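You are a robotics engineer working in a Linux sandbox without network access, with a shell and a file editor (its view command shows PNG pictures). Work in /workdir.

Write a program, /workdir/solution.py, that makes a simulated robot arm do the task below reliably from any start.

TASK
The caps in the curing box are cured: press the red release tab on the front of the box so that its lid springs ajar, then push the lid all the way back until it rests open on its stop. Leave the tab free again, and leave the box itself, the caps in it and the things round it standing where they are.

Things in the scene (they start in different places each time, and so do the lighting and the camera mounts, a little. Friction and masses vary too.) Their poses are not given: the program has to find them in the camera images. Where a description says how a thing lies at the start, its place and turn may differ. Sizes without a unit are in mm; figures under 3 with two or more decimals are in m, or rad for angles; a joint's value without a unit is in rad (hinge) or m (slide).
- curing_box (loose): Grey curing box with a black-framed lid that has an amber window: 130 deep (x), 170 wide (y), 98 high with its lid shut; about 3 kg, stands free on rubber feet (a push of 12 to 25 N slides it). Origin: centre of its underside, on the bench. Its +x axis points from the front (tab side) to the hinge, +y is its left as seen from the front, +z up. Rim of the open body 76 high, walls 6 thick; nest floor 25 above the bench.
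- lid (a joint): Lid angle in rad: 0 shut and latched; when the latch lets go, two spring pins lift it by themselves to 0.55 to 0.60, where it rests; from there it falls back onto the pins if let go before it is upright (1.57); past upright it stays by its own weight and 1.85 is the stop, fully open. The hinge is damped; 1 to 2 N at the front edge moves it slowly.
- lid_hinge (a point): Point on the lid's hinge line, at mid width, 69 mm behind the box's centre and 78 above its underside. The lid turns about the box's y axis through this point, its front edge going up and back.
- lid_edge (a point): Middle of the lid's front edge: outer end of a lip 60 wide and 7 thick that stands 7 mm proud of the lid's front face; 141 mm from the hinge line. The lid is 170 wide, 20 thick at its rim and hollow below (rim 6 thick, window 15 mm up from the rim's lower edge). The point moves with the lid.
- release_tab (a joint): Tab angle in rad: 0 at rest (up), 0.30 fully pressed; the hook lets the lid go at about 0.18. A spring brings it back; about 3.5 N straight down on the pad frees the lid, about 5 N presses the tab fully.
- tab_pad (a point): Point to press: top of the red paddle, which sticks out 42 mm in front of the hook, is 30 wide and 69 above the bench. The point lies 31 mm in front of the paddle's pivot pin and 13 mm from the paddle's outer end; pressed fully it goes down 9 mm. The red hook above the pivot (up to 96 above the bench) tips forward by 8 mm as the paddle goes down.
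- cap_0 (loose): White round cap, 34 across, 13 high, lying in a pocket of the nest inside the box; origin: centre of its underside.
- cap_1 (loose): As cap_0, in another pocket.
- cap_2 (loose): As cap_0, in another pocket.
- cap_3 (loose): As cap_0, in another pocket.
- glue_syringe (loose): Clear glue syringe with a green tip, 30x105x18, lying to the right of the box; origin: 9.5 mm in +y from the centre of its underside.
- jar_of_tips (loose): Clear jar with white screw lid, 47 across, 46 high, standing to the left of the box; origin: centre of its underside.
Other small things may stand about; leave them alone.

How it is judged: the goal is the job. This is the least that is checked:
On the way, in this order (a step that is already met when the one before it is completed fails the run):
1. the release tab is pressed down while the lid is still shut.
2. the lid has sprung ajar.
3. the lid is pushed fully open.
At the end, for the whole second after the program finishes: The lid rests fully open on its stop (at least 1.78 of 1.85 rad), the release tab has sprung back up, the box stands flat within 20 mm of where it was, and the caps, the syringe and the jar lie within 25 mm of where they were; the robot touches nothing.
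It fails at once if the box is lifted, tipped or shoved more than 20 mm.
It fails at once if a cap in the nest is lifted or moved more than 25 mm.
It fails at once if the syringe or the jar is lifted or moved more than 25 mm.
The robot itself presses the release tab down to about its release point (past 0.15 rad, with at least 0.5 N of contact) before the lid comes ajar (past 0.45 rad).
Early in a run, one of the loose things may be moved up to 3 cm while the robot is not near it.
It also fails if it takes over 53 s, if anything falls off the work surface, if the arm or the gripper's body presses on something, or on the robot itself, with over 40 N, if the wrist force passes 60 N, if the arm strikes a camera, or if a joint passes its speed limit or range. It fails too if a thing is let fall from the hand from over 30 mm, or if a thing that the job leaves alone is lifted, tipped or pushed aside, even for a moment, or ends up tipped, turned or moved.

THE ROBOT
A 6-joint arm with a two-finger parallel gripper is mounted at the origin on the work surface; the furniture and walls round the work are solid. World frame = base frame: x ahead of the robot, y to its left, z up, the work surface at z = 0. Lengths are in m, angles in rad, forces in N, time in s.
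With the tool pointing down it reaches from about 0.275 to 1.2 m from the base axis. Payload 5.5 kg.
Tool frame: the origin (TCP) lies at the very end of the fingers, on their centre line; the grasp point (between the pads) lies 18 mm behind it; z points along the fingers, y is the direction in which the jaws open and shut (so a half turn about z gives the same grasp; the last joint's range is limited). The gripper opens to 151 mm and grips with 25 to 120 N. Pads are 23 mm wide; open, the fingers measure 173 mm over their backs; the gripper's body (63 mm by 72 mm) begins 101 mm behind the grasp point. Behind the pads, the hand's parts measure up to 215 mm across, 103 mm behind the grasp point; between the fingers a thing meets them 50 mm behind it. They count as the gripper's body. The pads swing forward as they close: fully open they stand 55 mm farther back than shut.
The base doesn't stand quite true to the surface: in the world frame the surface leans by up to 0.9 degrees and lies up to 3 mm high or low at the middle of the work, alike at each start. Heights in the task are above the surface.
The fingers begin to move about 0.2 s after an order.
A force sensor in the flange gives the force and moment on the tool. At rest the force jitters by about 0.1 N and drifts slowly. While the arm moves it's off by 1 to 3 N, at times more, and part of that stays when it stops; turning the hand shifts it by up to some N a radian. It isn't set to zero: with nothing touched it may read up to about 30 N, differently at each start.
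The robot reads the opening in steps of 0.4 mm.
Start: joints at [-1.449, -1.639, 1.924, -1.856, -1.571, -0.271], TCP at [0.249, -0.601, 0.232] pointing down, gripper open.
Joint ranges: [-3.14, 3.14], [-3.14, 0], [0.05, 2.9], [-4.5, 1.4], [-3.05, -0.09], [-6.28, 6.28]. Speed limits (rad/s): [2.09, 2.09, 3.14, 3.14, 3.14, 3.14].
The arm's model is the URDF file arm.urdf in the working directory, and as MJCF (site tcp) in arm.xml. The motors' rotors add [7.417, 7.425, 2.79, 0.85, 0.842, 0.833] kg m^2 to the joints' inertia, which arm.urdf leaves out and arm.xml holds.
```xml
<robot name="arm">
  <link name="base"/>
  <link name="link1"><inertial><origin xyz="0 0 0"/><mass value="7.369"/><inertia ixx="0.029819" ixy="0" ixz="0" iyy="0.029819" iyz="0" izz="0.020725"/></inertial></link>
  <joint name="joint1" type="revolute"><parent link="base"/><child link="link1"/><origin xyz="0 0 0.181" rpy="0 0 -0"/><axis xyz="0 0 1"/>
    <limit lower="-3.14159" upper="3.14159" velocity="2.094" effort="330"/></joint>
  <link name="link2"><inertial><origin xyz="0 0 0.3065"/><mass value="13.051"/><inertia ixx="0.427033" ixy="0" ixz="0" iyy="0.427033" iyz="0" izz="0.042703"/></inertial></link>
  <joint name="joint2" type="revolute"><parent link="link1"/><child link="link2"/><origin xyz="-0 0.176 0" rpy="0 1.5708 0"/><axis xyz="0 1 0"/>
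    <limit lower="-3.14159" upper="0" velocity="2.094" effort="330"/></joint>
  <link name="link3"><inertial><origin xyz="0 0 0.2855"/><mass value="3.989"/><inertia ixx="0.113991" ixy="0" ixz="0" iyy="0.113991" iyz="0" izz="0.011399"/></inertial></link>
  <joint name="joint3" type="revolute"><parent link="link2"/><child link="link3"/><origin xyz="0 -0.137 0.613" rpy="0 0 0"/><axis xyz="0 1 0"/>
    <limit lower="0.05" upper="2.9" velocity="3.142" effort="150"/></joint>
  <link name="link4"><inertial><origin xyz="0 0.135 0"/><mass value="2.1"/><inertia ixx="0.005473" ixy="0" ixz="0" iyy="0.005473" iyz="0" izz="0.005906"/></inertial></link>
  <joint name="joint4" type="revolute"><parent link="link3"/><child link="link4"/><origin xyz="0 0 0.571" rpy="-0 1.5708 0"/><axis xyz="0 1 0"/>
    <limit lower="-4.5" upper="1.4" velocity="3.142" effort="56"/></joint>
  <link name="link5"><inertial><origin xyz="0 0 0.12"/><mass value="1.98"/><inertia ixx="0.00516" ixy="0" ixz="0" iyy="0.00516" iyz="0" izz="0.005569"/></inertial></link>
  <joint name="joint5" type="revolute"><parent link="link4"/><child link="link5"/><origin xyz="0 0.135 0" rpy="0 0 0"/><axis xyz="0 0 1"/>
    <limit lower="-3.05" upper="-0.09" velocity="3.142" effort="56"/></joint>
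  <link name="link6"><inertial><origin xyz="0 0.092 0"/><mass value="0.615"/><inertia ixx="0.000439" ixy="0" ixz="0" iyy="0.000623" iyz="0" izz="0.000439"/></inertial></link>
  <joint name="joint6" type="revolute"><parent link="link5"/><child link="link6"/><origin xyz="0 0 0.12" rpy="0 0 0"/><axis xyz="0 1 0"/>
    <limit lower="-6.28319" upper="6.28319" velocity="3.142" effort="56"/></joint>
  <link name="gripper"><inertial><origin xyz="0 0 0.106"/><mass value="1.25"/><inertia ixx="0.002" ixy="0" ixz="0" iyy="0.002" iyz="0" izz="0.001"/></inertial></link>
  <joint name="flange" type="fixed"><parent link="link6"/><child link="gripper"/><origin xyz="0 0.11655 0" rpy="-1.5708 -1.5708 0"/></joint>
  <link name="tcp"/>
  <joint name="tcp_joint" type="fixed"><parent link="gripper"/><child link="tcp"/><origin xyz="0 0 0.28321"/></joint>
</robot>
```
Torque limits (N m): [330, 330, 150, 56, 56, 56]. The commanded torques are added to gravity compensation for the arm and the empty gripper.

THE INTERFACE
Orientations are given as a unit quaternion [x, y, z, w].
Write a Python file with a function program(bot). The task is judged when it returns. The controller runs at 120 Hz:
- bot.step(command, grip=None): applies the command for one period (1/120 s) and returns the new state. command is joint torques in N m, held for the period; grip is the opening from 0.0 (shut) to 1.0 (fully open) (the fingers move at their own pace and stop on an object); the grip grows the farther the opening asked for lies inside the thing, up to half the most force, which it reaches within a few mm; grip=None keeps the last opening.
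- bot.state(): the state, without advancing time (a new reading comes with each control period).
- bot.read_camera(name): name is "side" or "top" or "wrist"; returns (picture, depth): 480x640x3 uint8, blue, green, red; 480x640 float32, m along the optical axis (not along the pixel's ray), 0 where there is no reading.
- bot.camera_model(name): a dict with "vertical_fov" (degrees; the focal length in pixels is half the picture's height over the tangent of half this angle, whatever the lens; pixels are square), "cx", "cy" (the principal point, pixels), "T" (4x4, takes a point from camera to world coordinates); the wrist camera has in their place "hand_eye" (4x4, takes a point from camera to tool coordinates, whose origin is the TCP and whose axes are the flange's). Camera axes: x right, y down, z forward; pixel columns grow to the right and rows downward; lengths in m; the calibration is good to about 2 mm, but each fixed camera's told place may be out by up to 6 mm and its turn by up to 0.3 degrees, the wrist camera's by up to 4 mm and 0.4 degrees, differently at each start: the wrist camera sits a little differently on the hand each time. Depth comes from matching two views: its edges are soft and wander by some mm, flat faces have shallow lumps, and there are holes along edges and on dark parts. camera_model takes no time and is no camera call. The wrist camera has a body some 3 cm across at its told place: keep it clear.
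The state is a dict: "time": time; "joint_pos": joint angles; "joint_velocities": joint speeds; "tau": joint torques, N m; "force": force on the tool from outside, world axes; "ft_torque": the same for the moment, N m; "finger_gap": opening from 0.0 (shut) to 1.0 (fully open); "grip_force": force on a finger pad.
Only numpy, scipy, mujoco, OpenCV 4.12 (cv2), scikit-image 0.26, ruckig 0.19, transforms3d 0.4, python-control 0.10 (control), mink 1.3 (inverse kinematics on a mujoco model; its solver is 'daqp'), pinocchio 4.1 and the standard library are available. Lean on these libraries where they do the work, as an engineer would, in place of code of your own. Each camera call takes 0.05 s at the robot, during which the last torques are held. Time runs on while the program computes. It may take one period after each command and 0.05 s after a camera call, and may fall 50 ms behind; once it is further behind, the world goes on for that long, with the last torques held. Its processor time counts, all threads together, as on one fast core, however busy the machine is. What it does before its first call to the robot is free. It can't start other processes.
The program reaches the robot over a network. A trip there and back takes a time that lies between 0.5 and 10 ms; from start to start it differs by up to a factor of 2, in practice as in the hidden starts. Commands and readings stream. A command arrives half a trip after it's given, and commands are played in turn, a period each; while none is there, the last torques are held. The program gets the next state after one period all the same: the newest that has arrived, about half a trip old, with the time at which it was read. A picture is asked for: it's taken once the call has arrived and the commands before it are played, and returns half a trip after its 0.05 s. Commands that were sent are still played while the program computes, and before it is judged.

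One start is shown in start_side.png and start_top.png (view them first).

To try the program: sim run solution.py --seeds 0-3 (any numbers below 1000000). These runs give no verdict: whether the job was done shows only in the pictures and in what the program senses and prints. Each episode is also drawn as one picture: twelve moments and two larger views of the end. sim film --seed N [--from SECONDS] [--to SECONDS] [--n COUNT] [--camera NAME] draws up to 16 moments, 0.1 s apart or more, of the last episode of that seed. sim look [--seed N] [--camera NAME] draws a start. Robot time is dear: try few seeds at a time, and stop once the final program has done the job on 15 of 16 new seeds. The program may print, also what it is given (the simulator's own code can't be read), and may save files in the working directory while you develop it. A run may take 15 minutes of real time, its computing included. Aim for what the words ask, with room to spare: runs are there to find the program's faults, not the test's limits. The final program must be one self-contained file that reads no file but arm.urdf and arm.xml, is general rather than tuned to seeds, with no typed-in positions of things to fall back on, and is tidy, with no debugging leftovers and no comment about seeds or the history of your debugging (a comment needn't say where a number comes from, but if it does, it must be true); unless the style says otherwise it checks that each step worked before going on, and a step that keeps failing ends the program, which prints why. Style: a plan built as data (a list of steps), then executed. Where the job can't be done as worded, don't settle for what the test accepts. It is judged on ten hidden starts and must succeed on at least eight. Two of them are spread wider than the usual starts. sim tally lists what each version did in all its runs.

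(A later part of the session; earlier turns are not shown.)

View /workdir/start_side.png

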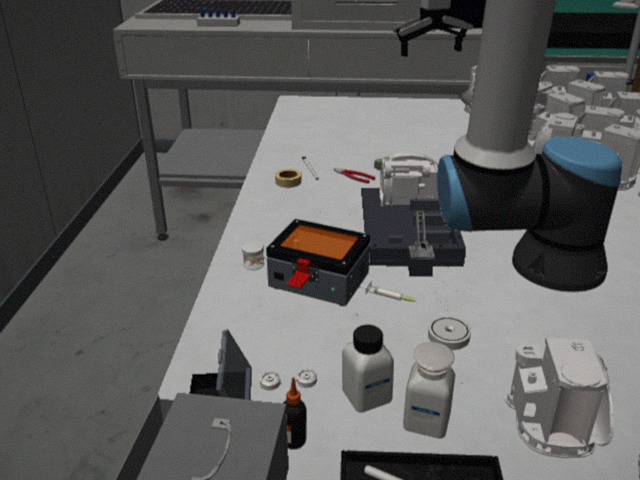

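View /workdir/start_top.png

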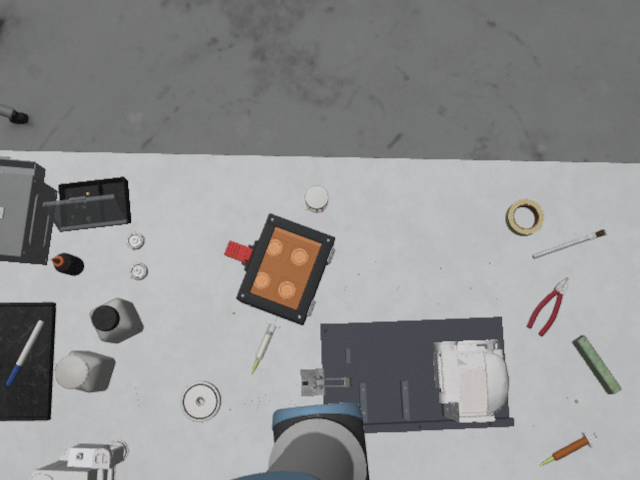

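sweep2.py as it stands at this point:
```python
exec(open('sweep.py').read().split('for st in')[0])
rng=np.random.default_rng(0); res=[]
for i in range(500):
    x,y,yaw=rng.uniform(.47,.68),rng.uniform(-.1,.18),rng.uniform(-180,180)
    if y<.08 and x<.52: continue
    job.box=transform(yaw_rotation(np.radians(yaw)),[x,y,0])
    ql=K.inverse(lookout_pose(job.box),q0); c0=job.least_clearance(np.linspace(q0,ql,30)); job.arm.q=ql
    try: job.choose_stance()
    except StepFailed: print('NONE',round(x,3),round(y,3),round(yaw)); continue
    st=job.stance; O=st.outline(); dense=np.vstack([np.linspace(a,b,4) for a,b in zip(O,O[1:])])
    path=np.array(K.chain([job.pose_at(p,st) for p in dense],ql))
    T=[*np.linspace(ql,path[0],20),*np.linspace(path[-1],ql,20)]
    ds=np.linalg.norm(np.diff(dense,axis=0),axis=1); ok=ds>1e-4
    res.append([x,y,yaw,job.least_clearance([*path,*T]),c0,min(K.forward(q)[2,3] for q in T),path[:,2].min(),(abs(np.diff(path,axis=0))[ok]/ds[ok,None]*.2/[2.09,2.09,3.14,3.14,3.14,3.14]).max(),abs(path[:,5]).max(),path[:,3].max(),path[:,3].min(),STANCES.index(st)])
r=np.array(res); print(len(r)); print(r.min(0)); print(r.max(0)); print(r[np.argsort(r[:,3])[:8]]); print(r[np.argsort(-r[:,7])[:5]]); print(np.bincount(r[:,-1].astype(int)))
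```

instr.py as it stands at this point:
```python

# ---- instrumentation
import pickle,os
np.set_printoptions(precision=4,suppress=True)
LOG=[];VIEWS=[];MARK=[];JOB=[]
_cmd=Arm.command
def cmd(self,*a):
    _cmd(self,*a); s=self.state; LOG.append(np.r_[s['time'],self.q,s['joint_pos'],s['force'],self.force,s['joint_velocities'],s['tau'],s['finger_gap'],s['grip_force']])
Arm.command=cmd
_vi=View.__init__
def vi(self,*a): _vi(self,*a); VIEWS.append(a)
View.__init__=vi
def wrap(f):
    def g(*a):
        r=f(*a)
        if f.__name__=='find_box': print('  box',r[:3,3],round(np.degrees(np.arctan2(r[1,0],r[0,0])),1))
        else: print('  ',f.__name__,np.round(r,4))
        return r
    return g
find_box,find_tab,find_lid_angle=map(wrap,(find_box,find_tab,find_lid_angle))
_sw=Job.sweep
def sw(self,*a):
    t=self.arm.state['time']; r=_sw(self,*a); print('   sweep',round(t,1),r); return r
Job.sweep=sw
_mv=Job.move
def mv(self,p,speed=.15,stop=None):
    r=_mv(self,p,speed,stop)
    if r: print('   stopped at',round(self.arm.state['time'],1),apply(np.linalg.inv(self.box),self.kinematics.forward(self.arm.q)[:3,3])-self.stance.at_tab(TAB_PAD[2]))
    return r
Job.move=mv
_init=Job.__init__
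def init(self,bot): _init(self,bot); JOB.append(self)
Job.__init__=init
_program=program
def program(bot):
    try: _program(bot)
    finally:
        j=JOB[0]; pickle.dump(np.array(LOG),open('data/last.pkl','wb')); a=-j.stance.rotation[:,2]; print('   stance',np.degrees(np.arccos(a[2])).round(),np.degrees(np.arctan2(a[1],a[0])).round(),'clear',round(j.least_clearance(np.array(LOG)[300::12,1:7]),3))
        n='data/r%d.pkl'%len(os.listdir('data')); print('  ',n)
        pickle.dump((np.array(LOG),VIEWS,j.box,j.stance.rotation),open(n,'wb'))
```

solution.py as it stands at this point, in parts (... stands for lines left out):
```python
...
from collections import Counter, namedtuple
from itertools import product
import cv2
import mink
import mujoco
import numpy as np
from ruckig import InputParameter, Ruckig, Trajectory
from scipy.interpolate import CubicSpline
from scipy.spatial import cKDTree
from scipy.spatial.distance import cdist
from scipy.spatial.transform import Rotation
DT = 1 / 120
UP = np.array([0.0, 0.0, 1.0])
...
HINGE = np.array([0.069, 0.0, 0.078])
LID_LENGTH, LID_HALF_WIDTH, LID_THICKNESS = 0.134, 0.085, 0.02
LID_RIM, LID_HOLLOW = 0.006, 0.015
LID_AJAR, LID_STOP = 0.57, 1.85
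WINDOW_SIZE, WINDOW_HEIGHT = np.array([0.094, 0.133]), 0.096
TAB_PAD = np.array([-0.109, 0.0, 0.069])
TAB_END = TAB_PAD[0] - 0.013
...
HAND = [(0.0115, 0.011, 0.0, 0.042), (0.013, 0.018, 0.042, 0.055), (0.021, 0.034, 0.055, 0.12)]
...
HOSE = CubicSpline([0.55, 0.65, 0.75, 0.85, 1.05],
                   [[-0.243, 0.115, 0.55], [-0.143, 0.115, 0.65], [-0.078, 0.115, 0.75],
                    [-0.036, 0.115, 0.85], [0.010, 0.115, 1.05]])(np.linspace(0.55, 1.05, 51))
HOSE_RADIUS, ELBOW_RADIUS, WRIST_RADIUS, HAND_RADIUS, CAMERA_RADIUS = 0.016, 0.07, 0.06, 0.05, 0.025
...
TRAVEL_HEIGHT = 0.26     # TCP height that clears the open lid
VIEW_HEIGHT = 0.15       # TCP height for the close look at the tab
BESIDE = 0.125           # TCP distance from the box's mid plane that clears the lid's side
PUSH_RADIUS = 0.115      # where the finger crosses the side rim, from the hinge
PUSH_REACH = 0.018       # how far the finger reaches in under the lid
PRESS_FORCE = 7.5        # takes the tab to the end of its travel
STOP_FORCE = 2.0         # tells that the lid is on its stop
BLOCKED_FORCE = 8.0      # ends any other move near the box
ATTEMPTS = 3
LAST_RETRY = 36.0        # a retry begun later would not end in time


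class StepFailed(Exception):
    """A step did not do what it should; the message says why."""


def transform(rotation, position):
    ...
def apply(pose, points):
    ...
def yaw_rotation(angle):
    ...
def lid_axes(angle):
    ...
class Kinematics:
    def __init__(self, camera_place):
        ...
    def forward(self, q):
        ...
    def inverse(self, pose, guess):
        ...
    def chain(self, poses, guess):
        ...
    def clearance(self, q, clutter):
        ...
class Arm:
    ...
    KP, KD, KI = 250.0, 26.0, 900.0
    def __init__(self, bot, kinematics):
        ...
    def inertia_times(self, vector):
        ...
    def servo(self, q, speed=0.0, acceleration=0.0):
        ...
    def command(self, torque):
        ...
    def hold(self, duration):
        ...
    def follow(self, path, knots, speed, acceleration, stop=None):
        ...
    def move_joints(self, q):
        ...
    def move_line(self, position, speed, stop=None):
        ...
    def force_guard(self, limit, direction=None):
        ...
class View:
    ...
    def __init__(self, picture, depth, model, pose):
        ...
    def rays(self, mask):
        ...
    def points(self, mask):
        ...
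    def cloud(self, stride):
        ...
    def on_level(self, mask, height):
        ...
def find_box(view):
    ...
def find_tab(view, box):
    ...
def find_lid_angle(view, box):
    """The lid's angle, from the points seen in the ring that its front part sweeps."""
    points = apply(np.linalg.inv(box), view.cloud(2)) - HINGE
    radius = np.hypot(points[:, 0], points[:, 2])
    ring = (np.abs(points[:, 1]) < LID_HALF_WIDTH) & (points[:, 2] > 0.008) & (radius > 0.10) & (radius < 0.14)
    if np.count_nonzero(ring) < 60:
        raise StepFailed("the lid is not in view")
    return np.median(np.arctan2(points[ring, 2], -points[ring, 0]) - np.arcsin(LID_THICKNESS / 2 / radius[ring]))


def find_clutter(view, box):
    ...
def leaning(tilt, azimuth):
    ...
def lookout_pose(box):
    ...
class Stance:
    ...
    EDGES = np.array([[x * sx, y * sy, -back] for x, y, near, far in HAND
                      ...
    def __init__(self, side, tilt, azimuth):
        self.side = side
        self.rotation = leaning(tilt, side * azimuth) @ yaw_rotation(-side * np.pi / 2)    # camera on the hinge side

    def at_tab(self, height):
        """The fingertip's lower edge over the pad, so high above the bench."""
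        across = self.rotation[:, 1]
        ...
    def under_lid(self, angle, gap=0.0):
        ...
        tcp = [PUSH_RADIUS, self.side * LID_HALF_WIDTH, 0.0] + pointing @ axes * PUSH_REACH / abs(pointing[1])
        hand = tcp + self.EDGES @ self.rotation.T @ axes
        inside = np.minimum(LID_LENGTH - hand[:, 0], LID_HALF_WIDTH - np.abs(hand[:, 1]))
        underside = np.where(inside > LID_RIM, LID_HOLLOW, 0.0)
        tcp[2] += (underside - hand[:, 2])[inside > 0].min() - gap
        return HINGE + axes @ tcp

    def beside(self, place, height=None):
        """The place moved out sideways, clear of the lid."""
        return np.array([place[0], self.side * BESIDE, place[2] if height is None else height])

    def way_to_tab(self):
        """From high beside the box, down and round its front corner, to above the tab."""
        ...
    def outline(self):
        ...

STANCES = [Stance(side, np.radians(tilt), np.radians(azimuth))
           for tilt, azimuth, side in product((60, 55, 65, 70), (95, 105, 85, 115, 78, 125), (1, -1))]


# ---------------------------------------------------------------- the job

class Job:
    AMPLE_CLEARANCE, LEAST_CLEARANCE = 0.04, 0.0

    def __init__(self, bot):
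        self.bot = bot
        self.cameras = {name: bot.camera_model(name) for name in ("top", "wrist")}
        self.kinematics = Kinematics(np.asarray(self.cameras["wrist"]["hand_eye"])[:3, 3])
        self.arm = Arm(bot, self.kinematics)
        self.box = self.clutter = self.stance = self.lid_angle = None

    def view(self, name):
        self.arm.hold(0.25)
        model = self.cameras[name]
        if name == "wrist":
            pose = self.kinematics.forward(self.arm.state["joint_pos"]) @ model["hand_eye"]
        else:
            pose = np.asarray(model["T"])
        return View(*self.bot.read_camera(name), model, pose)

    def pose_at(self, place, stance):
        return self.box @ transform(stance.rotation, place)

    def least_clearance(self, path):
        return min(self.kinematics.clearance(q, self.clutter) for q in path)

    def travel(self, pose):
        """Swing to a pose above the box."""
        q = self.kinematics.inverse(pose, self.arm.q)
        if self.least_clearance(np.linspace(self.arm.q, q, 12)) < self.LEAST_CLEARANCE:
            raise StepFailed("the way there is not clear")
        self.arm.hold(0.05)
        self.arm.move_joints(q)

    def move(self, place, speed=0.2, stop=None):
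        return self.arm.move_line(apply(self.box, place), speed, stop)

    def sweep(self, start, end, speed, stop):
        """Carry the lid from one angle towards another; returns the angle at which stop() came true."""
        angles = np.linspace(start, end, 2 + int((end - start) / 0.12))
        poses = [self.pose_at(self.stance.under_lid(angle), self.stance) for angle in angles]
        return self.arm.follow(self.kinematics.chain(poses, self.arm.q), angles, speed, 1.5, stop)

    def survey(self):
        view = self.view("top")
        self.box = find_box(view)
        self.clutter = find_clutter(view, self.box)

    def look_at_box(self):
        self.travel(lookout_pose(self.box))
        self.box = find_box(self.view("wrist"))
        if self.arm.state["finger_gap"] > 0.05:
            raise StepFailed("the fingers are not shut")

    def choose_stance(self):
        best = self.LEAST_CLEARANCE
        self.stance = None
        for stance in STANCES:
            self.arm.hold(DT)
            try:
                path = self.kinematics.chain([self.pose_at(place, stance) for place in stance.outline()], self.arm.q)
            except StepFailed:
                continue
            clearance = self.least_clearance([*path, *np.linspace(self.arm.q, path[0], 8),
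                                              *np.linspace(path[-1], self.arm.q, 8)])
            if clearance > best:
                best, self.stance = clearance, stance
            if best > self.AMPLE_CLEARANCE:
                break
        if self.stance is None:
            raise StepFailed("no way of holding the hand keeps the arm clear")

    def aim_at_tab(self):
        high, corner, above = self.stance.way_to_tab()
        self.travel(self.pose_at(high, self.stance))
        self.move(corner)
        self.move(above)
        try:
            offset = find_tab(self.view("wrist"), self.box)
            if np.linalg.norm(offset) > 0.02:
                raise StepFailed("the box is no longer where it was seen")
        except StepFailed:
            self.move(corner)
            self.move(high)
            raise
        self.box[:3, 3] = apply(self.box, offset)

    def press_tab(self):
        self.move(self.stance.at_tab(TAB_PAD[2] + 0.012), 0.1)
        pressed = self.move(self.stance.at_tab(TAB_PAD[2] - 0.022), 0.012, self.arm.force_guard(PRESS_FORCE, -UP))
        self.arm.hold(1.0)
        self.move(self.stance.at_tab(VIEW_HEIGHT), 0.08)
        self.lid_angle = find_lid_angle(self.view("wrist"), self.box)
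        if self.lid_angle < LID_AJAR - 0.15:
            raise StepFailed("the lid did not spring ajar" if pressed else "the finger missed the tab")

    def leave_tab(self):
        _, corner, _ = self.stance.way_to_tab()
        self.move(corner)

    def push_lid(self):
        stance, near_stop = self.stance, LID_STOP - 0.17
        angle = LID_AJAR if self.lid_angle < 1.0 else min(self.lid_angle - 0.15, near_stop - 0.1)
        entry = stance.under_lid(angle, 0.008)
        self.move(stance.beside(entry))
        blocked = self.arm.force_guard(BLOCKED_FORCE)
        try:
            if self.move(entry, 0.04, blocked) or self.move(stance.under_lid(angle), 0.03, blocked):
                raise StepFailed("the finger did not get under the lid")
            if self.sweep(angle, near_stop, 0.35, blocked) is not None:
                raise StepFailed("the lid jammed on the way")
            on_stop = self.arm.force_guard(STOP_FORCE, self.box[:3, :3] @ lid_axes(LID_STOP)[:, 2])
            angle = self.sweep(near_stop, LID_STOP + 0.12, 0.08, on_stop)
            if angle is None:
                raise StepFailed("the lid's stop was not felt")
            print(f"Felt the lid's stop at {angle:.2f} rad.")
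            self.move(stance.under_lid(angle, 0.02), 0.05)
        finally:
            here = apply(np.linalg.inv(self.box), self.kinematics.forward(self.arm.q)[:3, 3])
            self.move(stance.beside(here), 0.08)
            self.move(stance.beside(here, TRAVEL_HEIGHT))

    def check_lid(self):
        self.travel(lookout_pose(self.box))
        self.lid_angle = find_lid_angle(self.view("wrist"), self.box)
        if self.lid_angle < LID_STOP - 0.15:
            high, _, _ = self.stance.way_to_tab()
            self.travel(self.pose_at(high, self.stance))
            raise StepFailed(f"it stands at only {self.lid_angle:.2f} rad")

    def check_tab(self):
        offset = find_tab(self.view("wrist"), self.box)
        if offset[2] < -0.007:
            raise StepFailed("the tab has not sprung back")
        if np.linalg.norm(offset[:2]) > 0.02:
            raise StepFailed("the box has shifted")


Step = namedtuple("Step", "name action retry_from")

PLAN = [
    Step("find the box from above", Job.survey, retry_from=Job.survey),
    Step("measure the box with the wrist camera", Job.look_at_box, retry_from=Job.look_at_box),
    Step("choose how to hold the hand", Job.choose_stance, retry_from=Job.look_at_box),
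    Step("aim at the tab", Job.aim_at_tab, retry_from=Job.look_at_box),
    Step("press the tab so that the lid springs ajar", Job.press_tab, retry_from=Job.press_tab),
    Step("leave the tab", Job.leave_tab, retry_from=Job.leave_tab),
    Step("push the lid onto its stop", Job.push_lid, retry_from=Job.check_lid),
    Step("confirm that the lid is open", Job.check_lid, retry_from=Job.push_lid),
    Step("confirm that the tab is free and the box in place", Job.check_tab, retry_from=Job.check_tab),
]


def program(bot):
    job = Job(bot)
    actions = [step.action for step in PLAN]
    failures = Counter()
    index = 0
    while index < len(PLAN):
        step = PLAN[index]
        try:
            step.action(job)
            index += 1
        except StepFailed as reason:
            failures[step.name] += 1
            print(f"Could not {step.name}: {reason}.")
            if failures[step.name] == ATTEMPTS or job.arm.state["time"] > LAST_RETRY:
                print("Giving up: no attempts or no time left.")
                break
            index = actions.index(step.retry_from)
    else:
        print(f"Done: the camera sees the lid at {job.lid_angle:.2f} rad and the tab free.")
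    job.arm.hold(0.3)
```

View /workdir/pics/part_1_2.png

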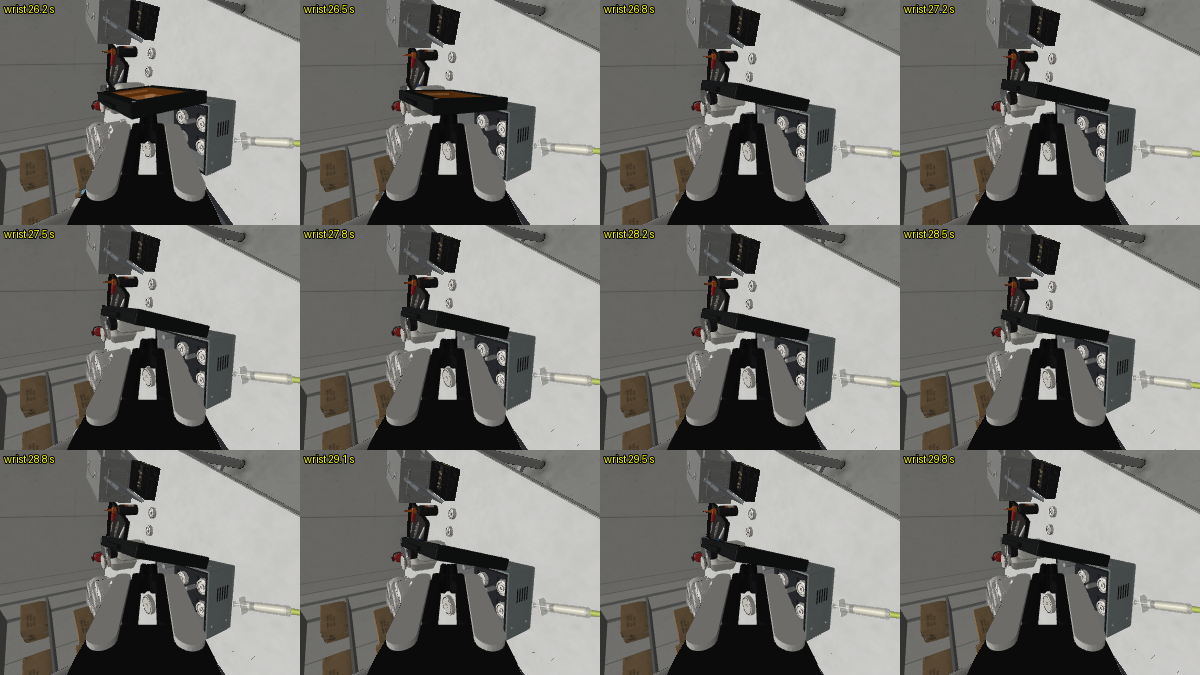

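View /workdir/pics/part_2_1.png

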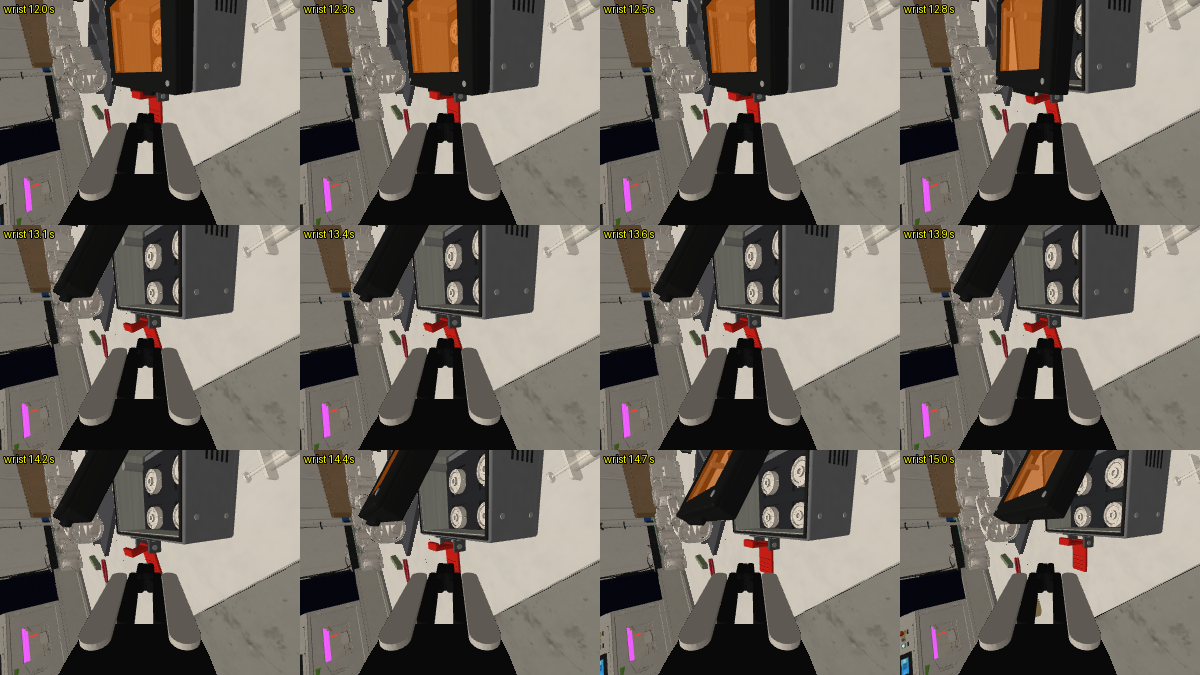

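```bash
cd /workdir; sed -i 's/self.arm.hold(1.0)/self.arm.hold(0.6)/' solution.py; sim run solution.py --seeds 100-105
```

```text
seed 100: ran (30.92 s)
  peaks (forces smoothed over 0.04 s; joint_speed as a share of its limit): {'wrist_N': 8.33, 'joint_speed': 0.41}
  printed:
    Felt the lid's stop at 1.85 rad.
    Done: the camera sees the lid at 1.81 rad and the tab free.
seed 101: ran (30.67 s)
  peaks (forces smoothed over 0.04 s; joint_speed as a share of its limit): {'wrist_N': 8.22, 'joint_speed': 0.41}
  printed:
    Felt the lid's stop at 1.84 rad.
    Done: the camera sees the lid at 1.84 rad and the tab free.
seed 102: ran (29.85 s)
  peaks (forces smoothed over 0.04 s; joint_speed as a share of its limit): {'wrist_N': 8.31, 'joint_speed': 0.41}
  printed:
    Felt the lid's stop at 1.81 rad.
    Done: the camera sees the lid at 1.85 rad and the tab free.
seed 103: ran (30.6 s)
  peaks (forces smoothed over 0.04 s; joint_speed as a share of its limit): {'wrist_N': 8.09, 'joint_speed': 0.41}
  printed:
    Felt the lid's stop at 1.84 rad.
    Done: the camera sees the lid at 1.80 rad and the tab free.
seed 104: ran (31.52 s)
  peaks (forces smoothed over 0.04 s; joint_speed as a share of its limit): {'wrist_N': 8.45, 'joint_speed': 0.41}
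  printed:
    Felt the lid's stop at 1.85 rad.
    Done: the camera sees the lid at 1.84 rad and the tab free.
seed 105: ran (30.82 s)
  peaks (forces smoothed over 0.04 s; joint_speed as a share of its limit): {'wrist_N': 8.42, 'joint_speed': 0.41}
  printed:
    Felt the lid's stop at 1.80 rad.
    Done: the camera sees the lid at 1.83 rad and the tab free.
seed 100 drawn, picture: /workdir/pics/film_21_100.png
seed 101 drawn, picture: /workdir/pics/film_21_101.png
seed 102 drawn, picture: /workdir/pics/film_21_102.png
seed 103 drawn, picture: /workdir/pics/film_21_103.png
seed 104 drawn, picture: /workdir/pics/film_21_104.png
seed 105 drawn, picture: /workdir/pics/film_21_105.png
6 run
```

```bash
cd /workdir; cat > mont.py <<'E'
import cv2,sys,numpy as np
T=[]
for f in sys.argv[1:]:
    im=cv2.imread(f); a=cv2.resize(im[:225,:300][60:180,70:230],(400,300)); b=cv2.resize(im[450:675,900:][60:180,70:230],(400,300)); c=cv2.resize(im[675:,:600][0:300,100:500],(400,300))
    t=cv2.resize(np.hstack([a,b,c]),None,fx=.8,fy=.8); cv2.putText(t,f[-7:-4],(5,20),0,.7,(0,255,255),2); T.append(t)
cv2.imwrite('v.png',np.vstack([np.hstack(T[i:i+2]) for i in range(0,len(T),2)]))
E
python3 mont.py pics/film_21_*.png
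```

View /workdir/v.png

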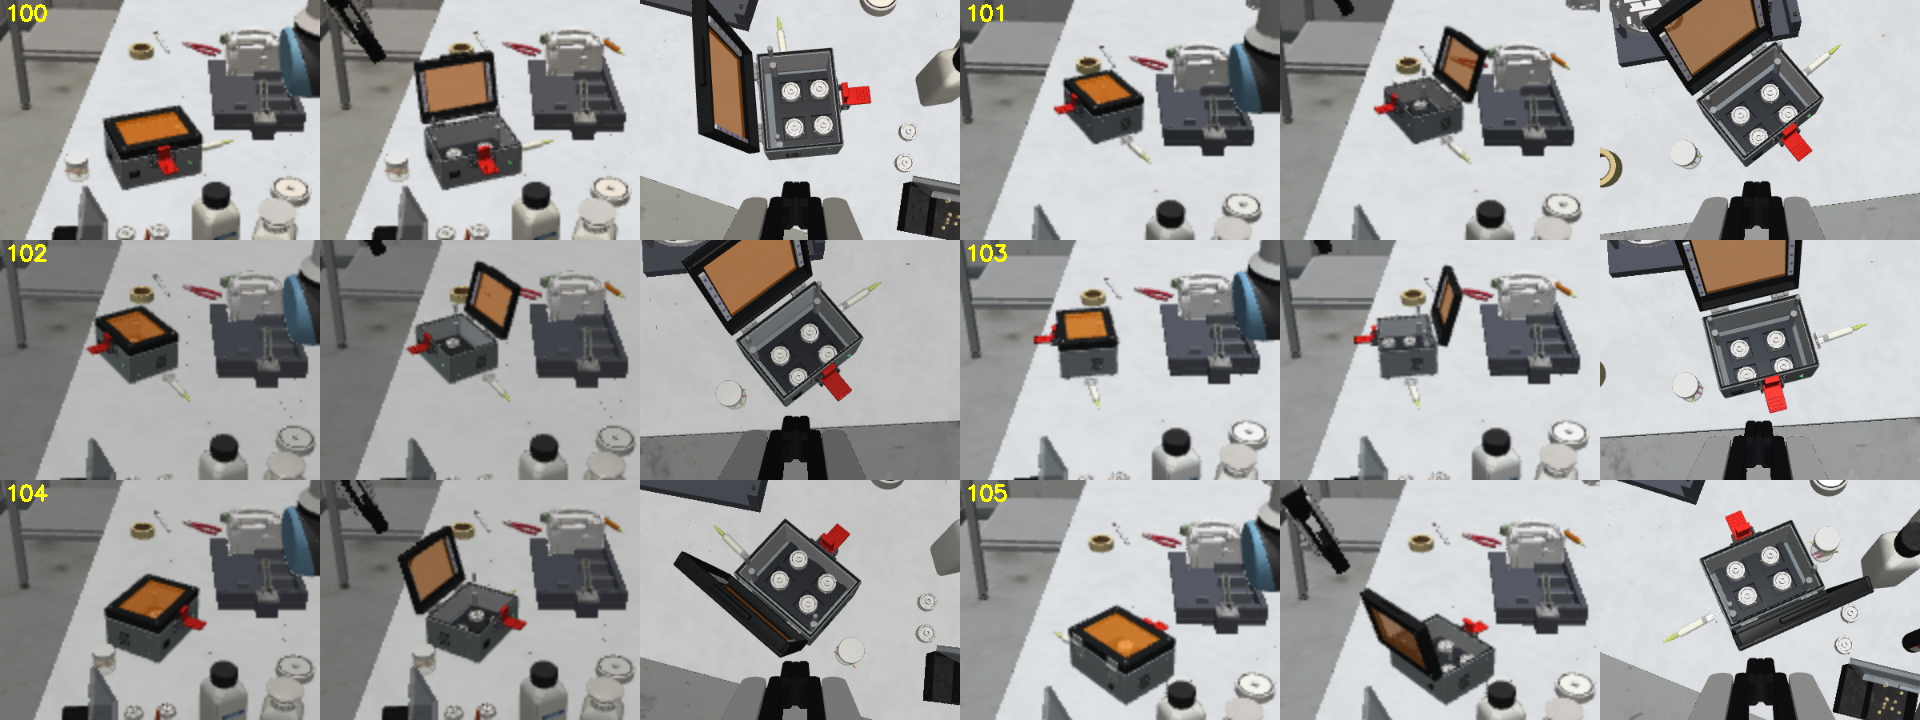

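```bash
cd /workdir; sed -i 's/rng.uniform(.47,.68),rng.uniform(-.1,.18)/rng.uniform(.43,.68),rng.uniform(-.2,.3)/; s/range(500)/range(900)/; s/if y<.08 and x<.52: continue/if (y<.08 and x<.52) or (y>.24 and x>.58): continue/' sweep2.py; python3 sweep2.py
```

```text
NONE 0.535 0.281 -15
NONE 0.442 0.282 8
NONE 0.43 0.245 -59
NONE 0.473 0.222 -18
NONE 0.454 0.142 -3
NONE 0.438 0.27 -15
NONE 0.465 0.225 -34
NONE 0.48 0.272 -47
689
[   0.43    -0.198 -179.881   -0.003    0.012    0.233    0.251    0.122
    1.083   -1.304   -1.788    0.   ]
[  0.68    0.3   179.82    0.094   0.012   0.257   1.835   0.479   5.673
  -0.323  -0.921  46.   ]
[[  0.577   0.273 -35.294  -0.003   0.012   0.256   0.778   0.213   4.959
   -0.673  -1.181  20.   ]
 [  0.48    0.271 -48.56    0.002   0.012   0.253   0.96    0.185   4.817
   -0.598  -1.056  32.   ]
 [  0.504   0.23    0.459   0.01    0.012   0.234   1.835   0.186   1.36
   -0.952  -1.427  45.   ]
 [  0.652   0.236 -42.29    0.011   0.012   0.257   0.489   0.305   4.945
   -0.536  -1.118  20.   ]
 [  0.466   0.104   6.372   0.012   0.012   0.238   1.722   0.16    1.423
   -0.924  -1.362  33.   ]
 [  0.535   0.294 -30.442   0.014   0.012   0.256   0.896   0.19    4.971
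   -0.727  -1.213  20.   ]
 [  0.517   0.218 -10.741   0.015   0.012   0.254   1.23    0.144   5.165
   -0.939  -1.405  20.   ]
 [  0.505   0.288 -48.651   0.015   0.012   0.257   1.033   0.18    4.98
   -0.784  -1.197  12.   ]]
[[  0.676   0.219 100.169   0.075   0.012   0.257   0.251   0.479   1.634
   -0.323  -0.94    1.   ]
 [  0.68   -0.161  74.608   0.06    0.012   0.257   0.383   0.377   1.669
   -0.386  -0.946   1.   ]
 [  0.656   0.202 -63.73    0.052   0.012   0.257   0.41    0.358   4.851
   -0.415  -0.976   4.   ]
 [  0.679   0.161 -57.76    0.062   0.012   0.256   0.475   0.322   4.981
   -0.488  -1.023   0.   ]
 [  0.663   0.23  -40.291   0.019   0.012   0.257   0.452   0.32    4.964
   -0.525  -1.122  20.   ]]
[281 286   4   3  13  10   7   3  12   9   5   1   1   0   0   0   1   0
   4   0  20   2   0   2   0   0   0   0   0   1   0   0   2   7   0   0
   0   0   0   0   0   0   0   0   2  12   1]
```

```bash
cd /workdir; cat > sweep3.py <<'E'
exec(open('sweep.py').read().split('for st in')[0])
S.STANCES[:]=[Stance(side, np.radians(t), np.radians(a)) for t,a,side in product((45,50,55,60,65,70),(75,78,85,95,105,115,125,135),(1,-1))]
for x,y,yaw in [(0.535,0.281,-15),(0.442,0.282,8),(0.43,0.245,-59),(0.473,0.222,-18),(0.454,0.142,-3),(0.438,0.27,-15),(0.465,0.225,-34),(0.48,0.272,-47)]:
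    job.box=transform(yaw_rotation(np.radians(yaw)),[x,y,0]); job.arm.q=K.inverse(lookout_pose(job.box),q0)
    try: job.choose_stance(); a=-job.stance.rotation[:,2]; print(x,y,yaw,np.degrees([np.arccos(a[2]),np.arctan2(a[1],a[0])]),job.least_clearance(K.chain([job.pose_at(p,job.stance) for p in job.stance.outline()],job.arm.q)))
    except StepFailed: print(x,y,yaw,'NONE')
E
python3 sweep3.py
```

```text
0.535 0.281 -15 [45. 75.] 0.001997284227157517
0.442 0.282 8 NONE
0.43 0.245 -59 NONE
0.473 0.222 -18 [50. 75.] 0.005993341498863318
0.454 0.142 -3 [ 70. -75.] 0.0029140922154937826
0.438 0.27 -15 NONE
0.465 0.225 -34 [45. 75.] 0.006908431012370368
0.48 0.272 -47 [65. 75.] 0.00033806937036867657
```

```bash
cd /workdir; sim run solution.py --seeds 106-115 | grep -v drawn; python3 mont.py $(ls pics/film_*_1{06,07,08,09,10,11,12,13,14,15}.png)
```

View /workdir/v.png

```text
seed 106: ran (30.86 s)
  peaks (forces smoothed over 0.04 s; joint_speed as a share of its limit): {'wrist_N': 9.15, 'joint_speed': 0.41}
  printed:
    Felt the lid's stop at 1.79 rad.
    Done: the camera sees the lid at 1.79 rad and the tab free.
seed 107: ran (31.8 s)
  peaks (forces smoothed over 0.04 s; joint_speed as a share of its limit): {'wrist_N': 8.54, 'joint_speed': 0.41}
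  printed:
    Felt the lid's stop at 1.85 rad.
    Done: the camera sees the lid at 1.83 rad and the tab free.
seed 108: ran (30.72 s)
  peaks (forces smoothed over 0.04 s; joint_speed as a share of its limit): {'wrist_N': 7.79, 'joint_speed': 0.41}
  printed:
    Felt the lid's stop at 1.85 rad.
    Done: the camera sees the lid at 1.84 rad and the tab free.
seed 109: ran (31.62 s)
  peaks (forces smoothed over 0.04 s; joint_speed as a share of its limit): {'wrist_N': 8.86, 'joint_speed': 0.41}
  printed:
    Felt the lid's stop at 1.83 rad.
    Done: the camera sees the lid at 1.80 rad and the tab free.
seed 110: ran (30.73 s)
  peaks (forces smoothed over 0.04 s; joint_speed as a share of its limit): {'wrist_N': 8.85, 'joint_speed': 0.41}
  printed:
    Felt the lid's stop at 1.84 rad.
    Done: the camera sees the lid at 1.84 rad and the tab free.
seed 111: ran (30.56 s)
  peaks (forces smoothed over 0.04 s; joint_speed as a share of its limit): {'wrist_N': 8.56, 'joint_speed': 0.41}
  printed:
    Felt the lid's stop at 1.83 rad.
    Done: the camera sees the lid at 1.83 rad and the tab free.
seed 112: ran (30.75 s)
  peaks (forces smoothed over 0.04 s; joint_speed as a share of its limit): {'wrist_N': 8.14, 'joint_speed': 0.41}
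  printed:
    Felt the lid's stop at 1.83 rad.
    Done: the camera sees the lid at 1.79 rad and the tab free.
seed 113: ran (42.84 s)
  peaks (forces smoothed over 0.04 s; joint_speed as a share of its limit): {'wrist_N': 33.77, 'joint_speed': 0.41}
  printed:
    Felt the lid's stop at 1.80 rad.
    Could not confirm that the lid is open: the lid is not in view.
    Could not push the lid onto its stop: the lid jammed on the way.
    Could not confirm that the lid is open: the lid is not in view.
    Could not push the lid onto its stop: the lid jammed on the way.
    Giving up: no attempts or no time left.
seed 114: ran (32.44 s, 0.2 s of it while the program computed)
  peaks (forces smoothed over 0.04 s; joint_speed as a share of its limit): {'wrist_N': 8.58, 'joint_speed': 0.41}
  printed:
    Felt the lid's stop at 1.84 rad.
    Done: the camera sees the lid at 1.84 rad and the tab free.
seed 115: ran (29.57 s)
  peaks (forces smoothed over 0.04 s; joint_speed as a share of its limit): {'wrist_N': 8.7, 'joint_speed': 0.41}
  printed:
    Felt the lid's stop at 1.80 rad.
    Done: the camera sees the lid at 1.86 rad and the tab free.
10 run
```

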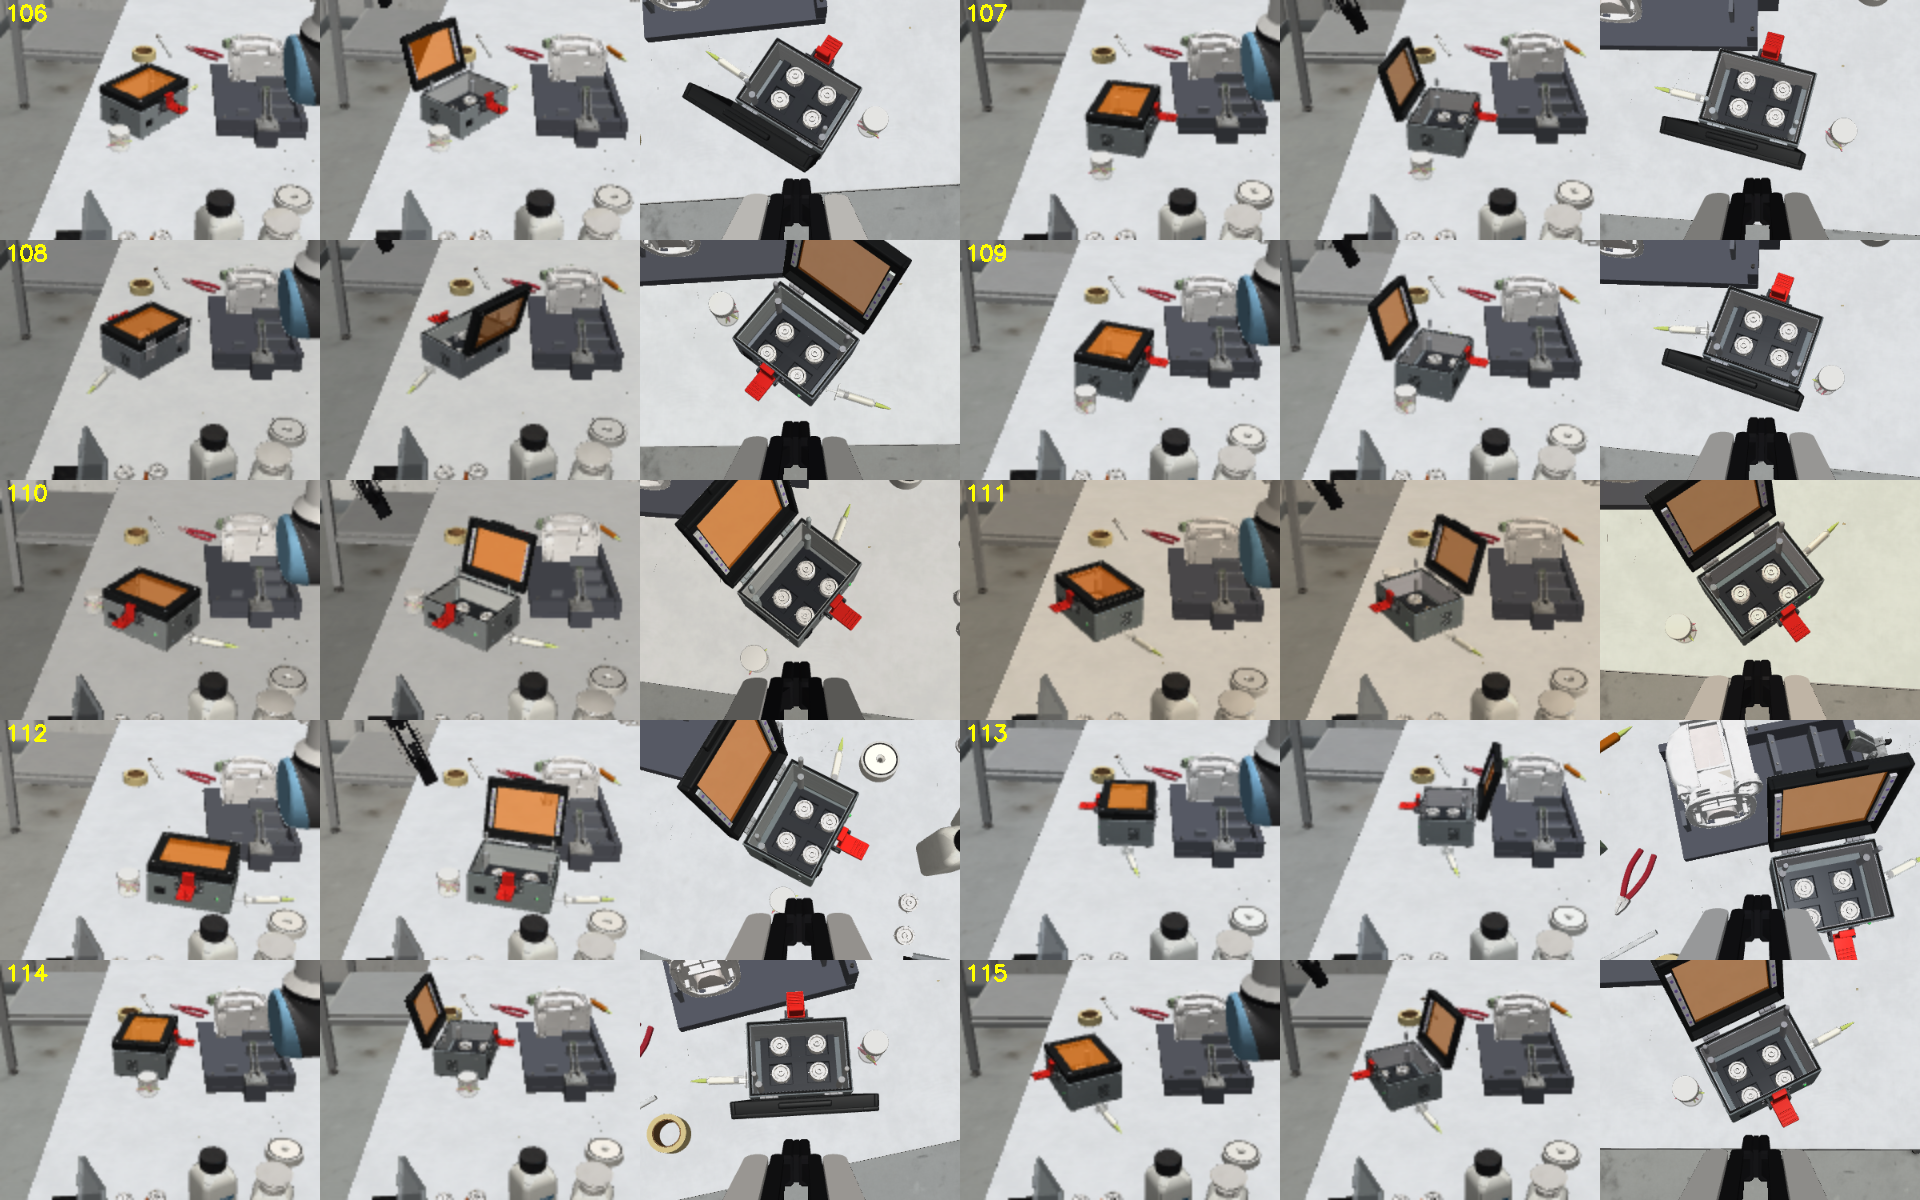

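```bash
cd /workdir; python3 - <<'E'
s=open('solution.py').read()
def rep(a,b):
    global s
    assert s.count(a)==1,a
    s=s.replace(a,b)
rep("(np.abs(points[:, 1]) < LID_HALF_WIDTH) & (points[:, 2] > 0.008) & (radius > 0.10) & (radius < 0.14)",
    "(np.abs(points[:, 1]) < LID_HALF_WIDTH + 0.01) & (points[:, 2] > 0.008) & (np.abs(radius - 0.12) < 0.02)")
a=s.index("    def beside(self"); b=s.index("STANCES =")
s=s[:a]+'''    def beside(self, place):
        """The place moved out sideways, clear of the lid."""
        return np.array([place[0], self.side * BESIDE, place[2]])

    def outline(self):
        """The corners of the whole route."""
        lid = [self.under_lid(angle) for angle in (LID_AJAR, 1.2, LID_STOP)]
        return [self.home, self.corner, self.above_tab, self.at_tab(TAB_PAD[2] - 0.01), *lid, self.beside(lid[-1])]


'''+s[b:]
rep('''# camera on the hinge side
''','''# camera on the hinge side
        self.home = self.beside([0.0, 0.0, TRAVEL_HEIGHT])
        self.above_tab = self.at_tab(VIEW_HEIGHT)
        self.corner = self.beside(self.above_tab + [0.03, 0.0, 0.0])    # on the way between the two
''')
a=s.index("class Job:"); b=s.index("def program(bot)")
s=s[:a]+'''class Job:
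    """The steps. From aim_at_tab on, the hand keeps its stance and moves without turning."""

    def __init__(self, bot):
        self.bot = bot
        self.cameras = {name: bot.camera_model(name) for name in ("top", "wrist")}
        self.kinematics = Kinematics(np.asarray(self.cameras["wrist"]["hand_eye"])[:3, 3])
        self.arm = Arm(bot, self.kinematics)
        self.box = self.clutter = self.stance = self.lid_angle = None

    def view(self, name):
        self.arm.hold(0.25)
        model = self.cameras[name]
        if name == "wrist":
            pose = self.kinematics.forward(self.arm.state["joint_pos"]) @ model["hand_eye"]
        else:
            pose = np.asarray(model["T"])
        return View(*self.bot.read_camera(name), model, pose)

    def pose_at(self, place, stance):
        return self.box @ transform(stance.rotation, place)

    def least_clearance(self, path):
        """Along a swing from here to the path's start, and at the path's points."""
        return min(self.kinematics.clearance(q, self.clutter) for q in [*np.linspace(self.arm.q, path[0], 12), *path])

    def swing(self, pose):
        q = self.kinematics.inverse(pose, self.arm.q)
        if self.least_clearance([q]) < 0:
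            raise StepFailed("the way there is not clear")
        self.arm.hold(0.05)
        self.arm.move_joints(q)

    def move(self, place, speed=0.2, stop=None):
        return self.arm.move_line(apply(self.box, place), speed, stop)

    def sweep(self, start, end, speed, stop):
        """Carry the lid from one angle towards another; returns the angle at which stop() came true."""
        angles = np.linspace(start, end, 2 + int((end - start) / 0.12))
        poses = [self.pose_at(self.stance.under_lid(angle), self.stance) for angle in angles]
        return self.arm.follow(self.kinematics.chain(poses, self.arm.q), angles, speed, 1.5, stop)

    def survey(self):
        view = self.view("top")
        self.box = find_box(view)
        self.clutter = find_clutter(view, self.box)

    def look_at_box(self):
        self.swing(lookout_pose(self.box))
        self.box = find_box(self.view("wrist"))
        if self.arm.state["finger_gap"] > 0.05:
            raise StepFailed("the fingers are not shut")

    def choose_stance(self):
        self.stance, best = None, 0.0
        for stance in STANCES:
            self.arm.hold(DT)
            poses = [self.pose_at(place, stance) for place in stance.outline()]
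            try:
                clearance = self.least_clearance(self.kinematics.chain(poses, self.arm.q))
            except StepFailed:
                continue
            if clearance > best:
                self.stance, best = stance, clearance
            if best > AMPLE_CLEARANCE:
                break
        if self.stance is None:
            raise StepFailed("no way of holding the hand keeps the arm clear")

    def aim_at_tab(self):
        self.swing(self.pose_at(self.stance.home, self.stance))
        self.go_to_tab()
        try:
            offset = find_tab(self.view("wrist"), self.box)
            if np.linalg.norm(offset) > 0.02:
                raise StepFailed("the box is no longer where it was seen")
        except StepFailed:
            self.withdraw()
            raise
        self.box[:3, 3] = apply(self.box, offset)

    def press_tab(self):
        self.move(self.stance.at_tab(TAB_PAD[2] + 0.012), 0.1)
        pressed = self.move(self.stance.at_tab(TAB_PAD[2] - 0.022), 0.012, self.arm.force_guard(PRESS_FORCE, -UP))
        self.arm.hold(0.6)
        self.move(self.stance.above_tab, 0.08)
        self.measure_lid()
        if self.lid_angle < LID_AJAR - 0.15:
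            raise StepFailed("the lid did not spring ajar" if pressed else "the finger missed the tab")

    def leave_tab(self):
        self.move(self.stance.corner)

    def push_lid(self):
        stance, near_stop = self.stance, LID_STOP - 0.17
        angle = LID_AJAR if self.lid_angle < 1.0 else min(self.lid_angle - 0.15, near_stop - 0.1)
        entry = stance.under_lid(angle, 0.008)
        self.move(stance.beside(entry))
        blocked = self.arm.force_guard(BLOCKED_FORCE)
        try:
            if self.move(entry, 0.04, blocked) or self.move(stance.under_lid(angle), 0.03, blocked):
                raise StepFailed("the finger did not get under the lid")
            if self.sweep(angle, near_stop, 0.35, blocked) is not None:
                raise StepFailed("the lid jammed on the way")
            on_stop = self.arm.force_guard(STOP_FORCE, self.box[:3, :3] @ lid_axes(LID_STOP)[:, 2])
            angle = self.sweep(near_stop, LID_STOP + 0.12, 0.08, on_stop)
            if angle is None:
                raise StepFailed("the lid's stop was not felt")
            print(f"Felt the lid's stop at {angle:.2f} rad.")
            self.move(stance.under_lid(angle, 0.02), 0.05)
        finally:
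            here = apply(np.linalg.inv(self.box), self.kinematics.forward(self.arm.q)[:3, 3])
            self.move(stance.beside(here), 0.08)
            self.move(stance.home)

    def measure_lid(self):
        self.lid_angle = find_lid_angle(self.view("wrist"), self.box)

    def check_lid(self):
        if self.lid_angle < LID_STOP - 0.12:
            raise StepFailed(f"it stands at only {self.lid_angle:.2f} rad")

    def go_to_tab(self):
        self.move(self.stance.corner)
        self.move(self.stance.above_tab)

    def check_tab(self):
        offset = find_tab(self.view("wrist"), self.box)
        shift = np.linalg.norm(offset[:2])
        if offset[2] < -0.003:
            raise StepFailed("the tab has not sprung back")
        if shift > 0.01:
            raise StepFailed(f"the box has shifted by {1000 * shift:.0f} mm")
        print(f"The lid is seen at {self.lid_angle:.2f} rad; the tab is up, {1000 * shift:.1f} mm from where it was.")

    def withdraw(self):
        self.move(self.stance.corner)
        self.move(self.stance.home)


# A step that fails is tried again, or the plan goes on from the step named by retry_from.
Step = namedtuple("Step", "name action retry_from", defaults=[None])

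PLAN = [
    Step("find the box from above", Job.survey),
    Step("measure the box with the wrist camera", Job.look_at_box),
    Step("choose how to hold the hand", Job.choose_stance, retry_from=Job.look_at_box),
    Step("aim at the tab", Job.aim_at_tab, retry_from=Job.look_at_box),
    Step("press the tab so that the lid springs ajar", Job.press_tab),
    Step("leave the tab", Job.leave_tab),
    Step("push the lid onto its stop", Job.push_lid, retry_from=Job.measure_lid),
    Step("measure the lid's angle", Job.measure_lid),
    Step("confirm that the lid rests open", Job.check_lid, retry_from=Job.push_lid),
    Step("return to the tab", Job.go_to_tab),
    Step("confirm that the tab is free and the box in place", Job.check_tab),
    Step("withdraw the hand", Job.withdraw),
]


'''+s[b:]
rep("actions.index(step.retry_from)","actions.index(step.retry_from or step.action)")
rep('''print(f"Done: the camera sees the lid at {job.lid_angle:.2f} rad and the tab free.")''','print("Done.")')
rep("ATTEMPTS = 3\nLAST_RETRY = 36.0 ","AMPLE_CLEARANCE = 0.04   # ends the search for a stance\nATTEMPTS = 3\nLAST_RETRY = 31.0 ")
open('solution.py','w').write(s)
s=open('instr.py').read()
s=s.replace("round(j.least_clearance(np.array(LOG)[300::12,1:7]),3)","round(min(j.kinematics.clearance(q,j.clutter) for q in np.array(LOG)[300::12,1:7]),3)")
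open('instr.py','w').write(s)
E
cat solution.py instr.py > dev.py; sim run dev.py --seeds 113
cat dev.py > fault.py; cat >> fault.py <<'E'
# injected faults: box believed 3 cm off after the lookout; first sweep cut short
_fb=find_box; N=Counter()
def find_box(v):
    b=_fb(v); N['b']+=1
    if N['b']==2: b[:2,3]+=[.02,-.022]
    return b
_s2=Job.sweep
def s2(self,a,b,sp,stop):
    N['s']+=1
    if N['s']==1 and not FIRST: _s2(self,a,1.0,sp,stop); return 1.0
    return _s2(self,a,b,sp,stop)
Job.sweep=s2
E
(cat fault.py; echo FIRST=True) > fault1.py; (sed "s/N\['b'\]==2/False/" fault.py; echo FIRST=False) > fault2.py; sim run fault1.py --seeds 105; sim run fault2.py --seeds 114
```

```text
seed 113: ran (33.75 s, 0.15 s of it while the program computed)
  peaks (forces smoothed over 0.04 s; joint_speed as a share of its limit): {'wrist_N': 8.47, 'joint_speed': 0.41}
  printed:
      box [ 0.5264 -0.0811  0.001 ] -178.5
      box [ 0.5179 -0.0812 -0.0016] -178.2
       find_tab [ 0.0021  0.0036 -0.0001]
       stopped at 11.4 [ 0.     -0.0001 -0.0093]
       find_lid_angle 0.6536
       sweep 18.2 None
       sweep 22.1 1.795790861000677
    Felt the lid's stop at 1.80 rad.
       find_lid_angle 1.8082
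       find_tab [ 0.0001  0.0001 -0.0001]
    The lid is seen at 1.81 rad; the tab is up, 0.1 mm from where it was.
    Done.
       stance 60.0 95.0 clear 0.056
       data/r11.pkl
seed 113 drawn, picture: /workdir/pics/film_32_113.png
1 run
seed 105: ran (44.86 s, 0.23 s of it while the program computed)
  peaks (forces smoothed over 0.04 s; joint_speed as a share of its limit): {'wrist_N': 8.33, 'joint_speed': 0.41}
  printed:
      box [ 0.5236  0.2226 -0.0098] 45.8
      box [0.5156 0.2179 0.0012] 46.2
       find_tab [ 0.0045  0.0194 -0.0053]
    Could not aim at the tab: the box is no longer where it was seen.
      box [0.5159 0.218  0.0012] 46.4
       find_tab [ 0.0022 -0.0092 -0.0053]
       stopped at 22.3 [ 0.0002  0.0001 -0.0074]
       find_lid_angle 0.6345
       sweep 29.1 None
       sweep 33.0 1.8071241943340104
    Felt the lid's stop at 1.81 rad.
       find_lid_angle 1.8044
       find_tab [ 0.      0.0002 -0.0002]
    The lid is seen at 1.80 rad; the tab is up, 0.2 mm from where it was.
    Done.
       stance 60.0 -95.0 clear 0.069
       data/r12.pkl
seed 105 drawn, picture: /workdir/pics/film_33_105.png
1 run
seed 114: ran (43.76 s, 0.19 s of it while the program computed)
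  peaks (forces smoothed over 0.04 s; joint_speed as a share of its limit): {'wrist_N': 8.28, 'joint_speed': 0.41}
  printed:
      box [ 0.5443 -0.1211  0.004 ] -8.4
      box [ 0.5517 -0.1133 -0.0014] -8.5
       find_tab [ 0.0017 -0.0027 -0.0008]
       stopped at 12.9 [ 0.0003  0.0001 -0.0092]
       find_lid_angle 0.6425
       sweep 19.7 None
    Could not push the lid onto its stop: the lid jammed on the way.
       find_lid_angle 0.6472
    Could not confirm that the lid rests open: it stands at only 0.65 rad.
       sweep 27.6 None
       sweep 31.5 1.8371241943340102
    Felt the lid's stop at 1.84 rad.
       find_lid_angle 1.816
       find_tab [ 0.0001 -0.0001  0.0001]
    The lid is seen at 1.82 rad; the tab is up, 0.2 mm from where it was.
    Done.
       stance 55.0 -78.0 clear 0.035
       data/r13.pkl
seed 114 drawn, picture: /workdir/pics/film_34_114.png
1 run
```

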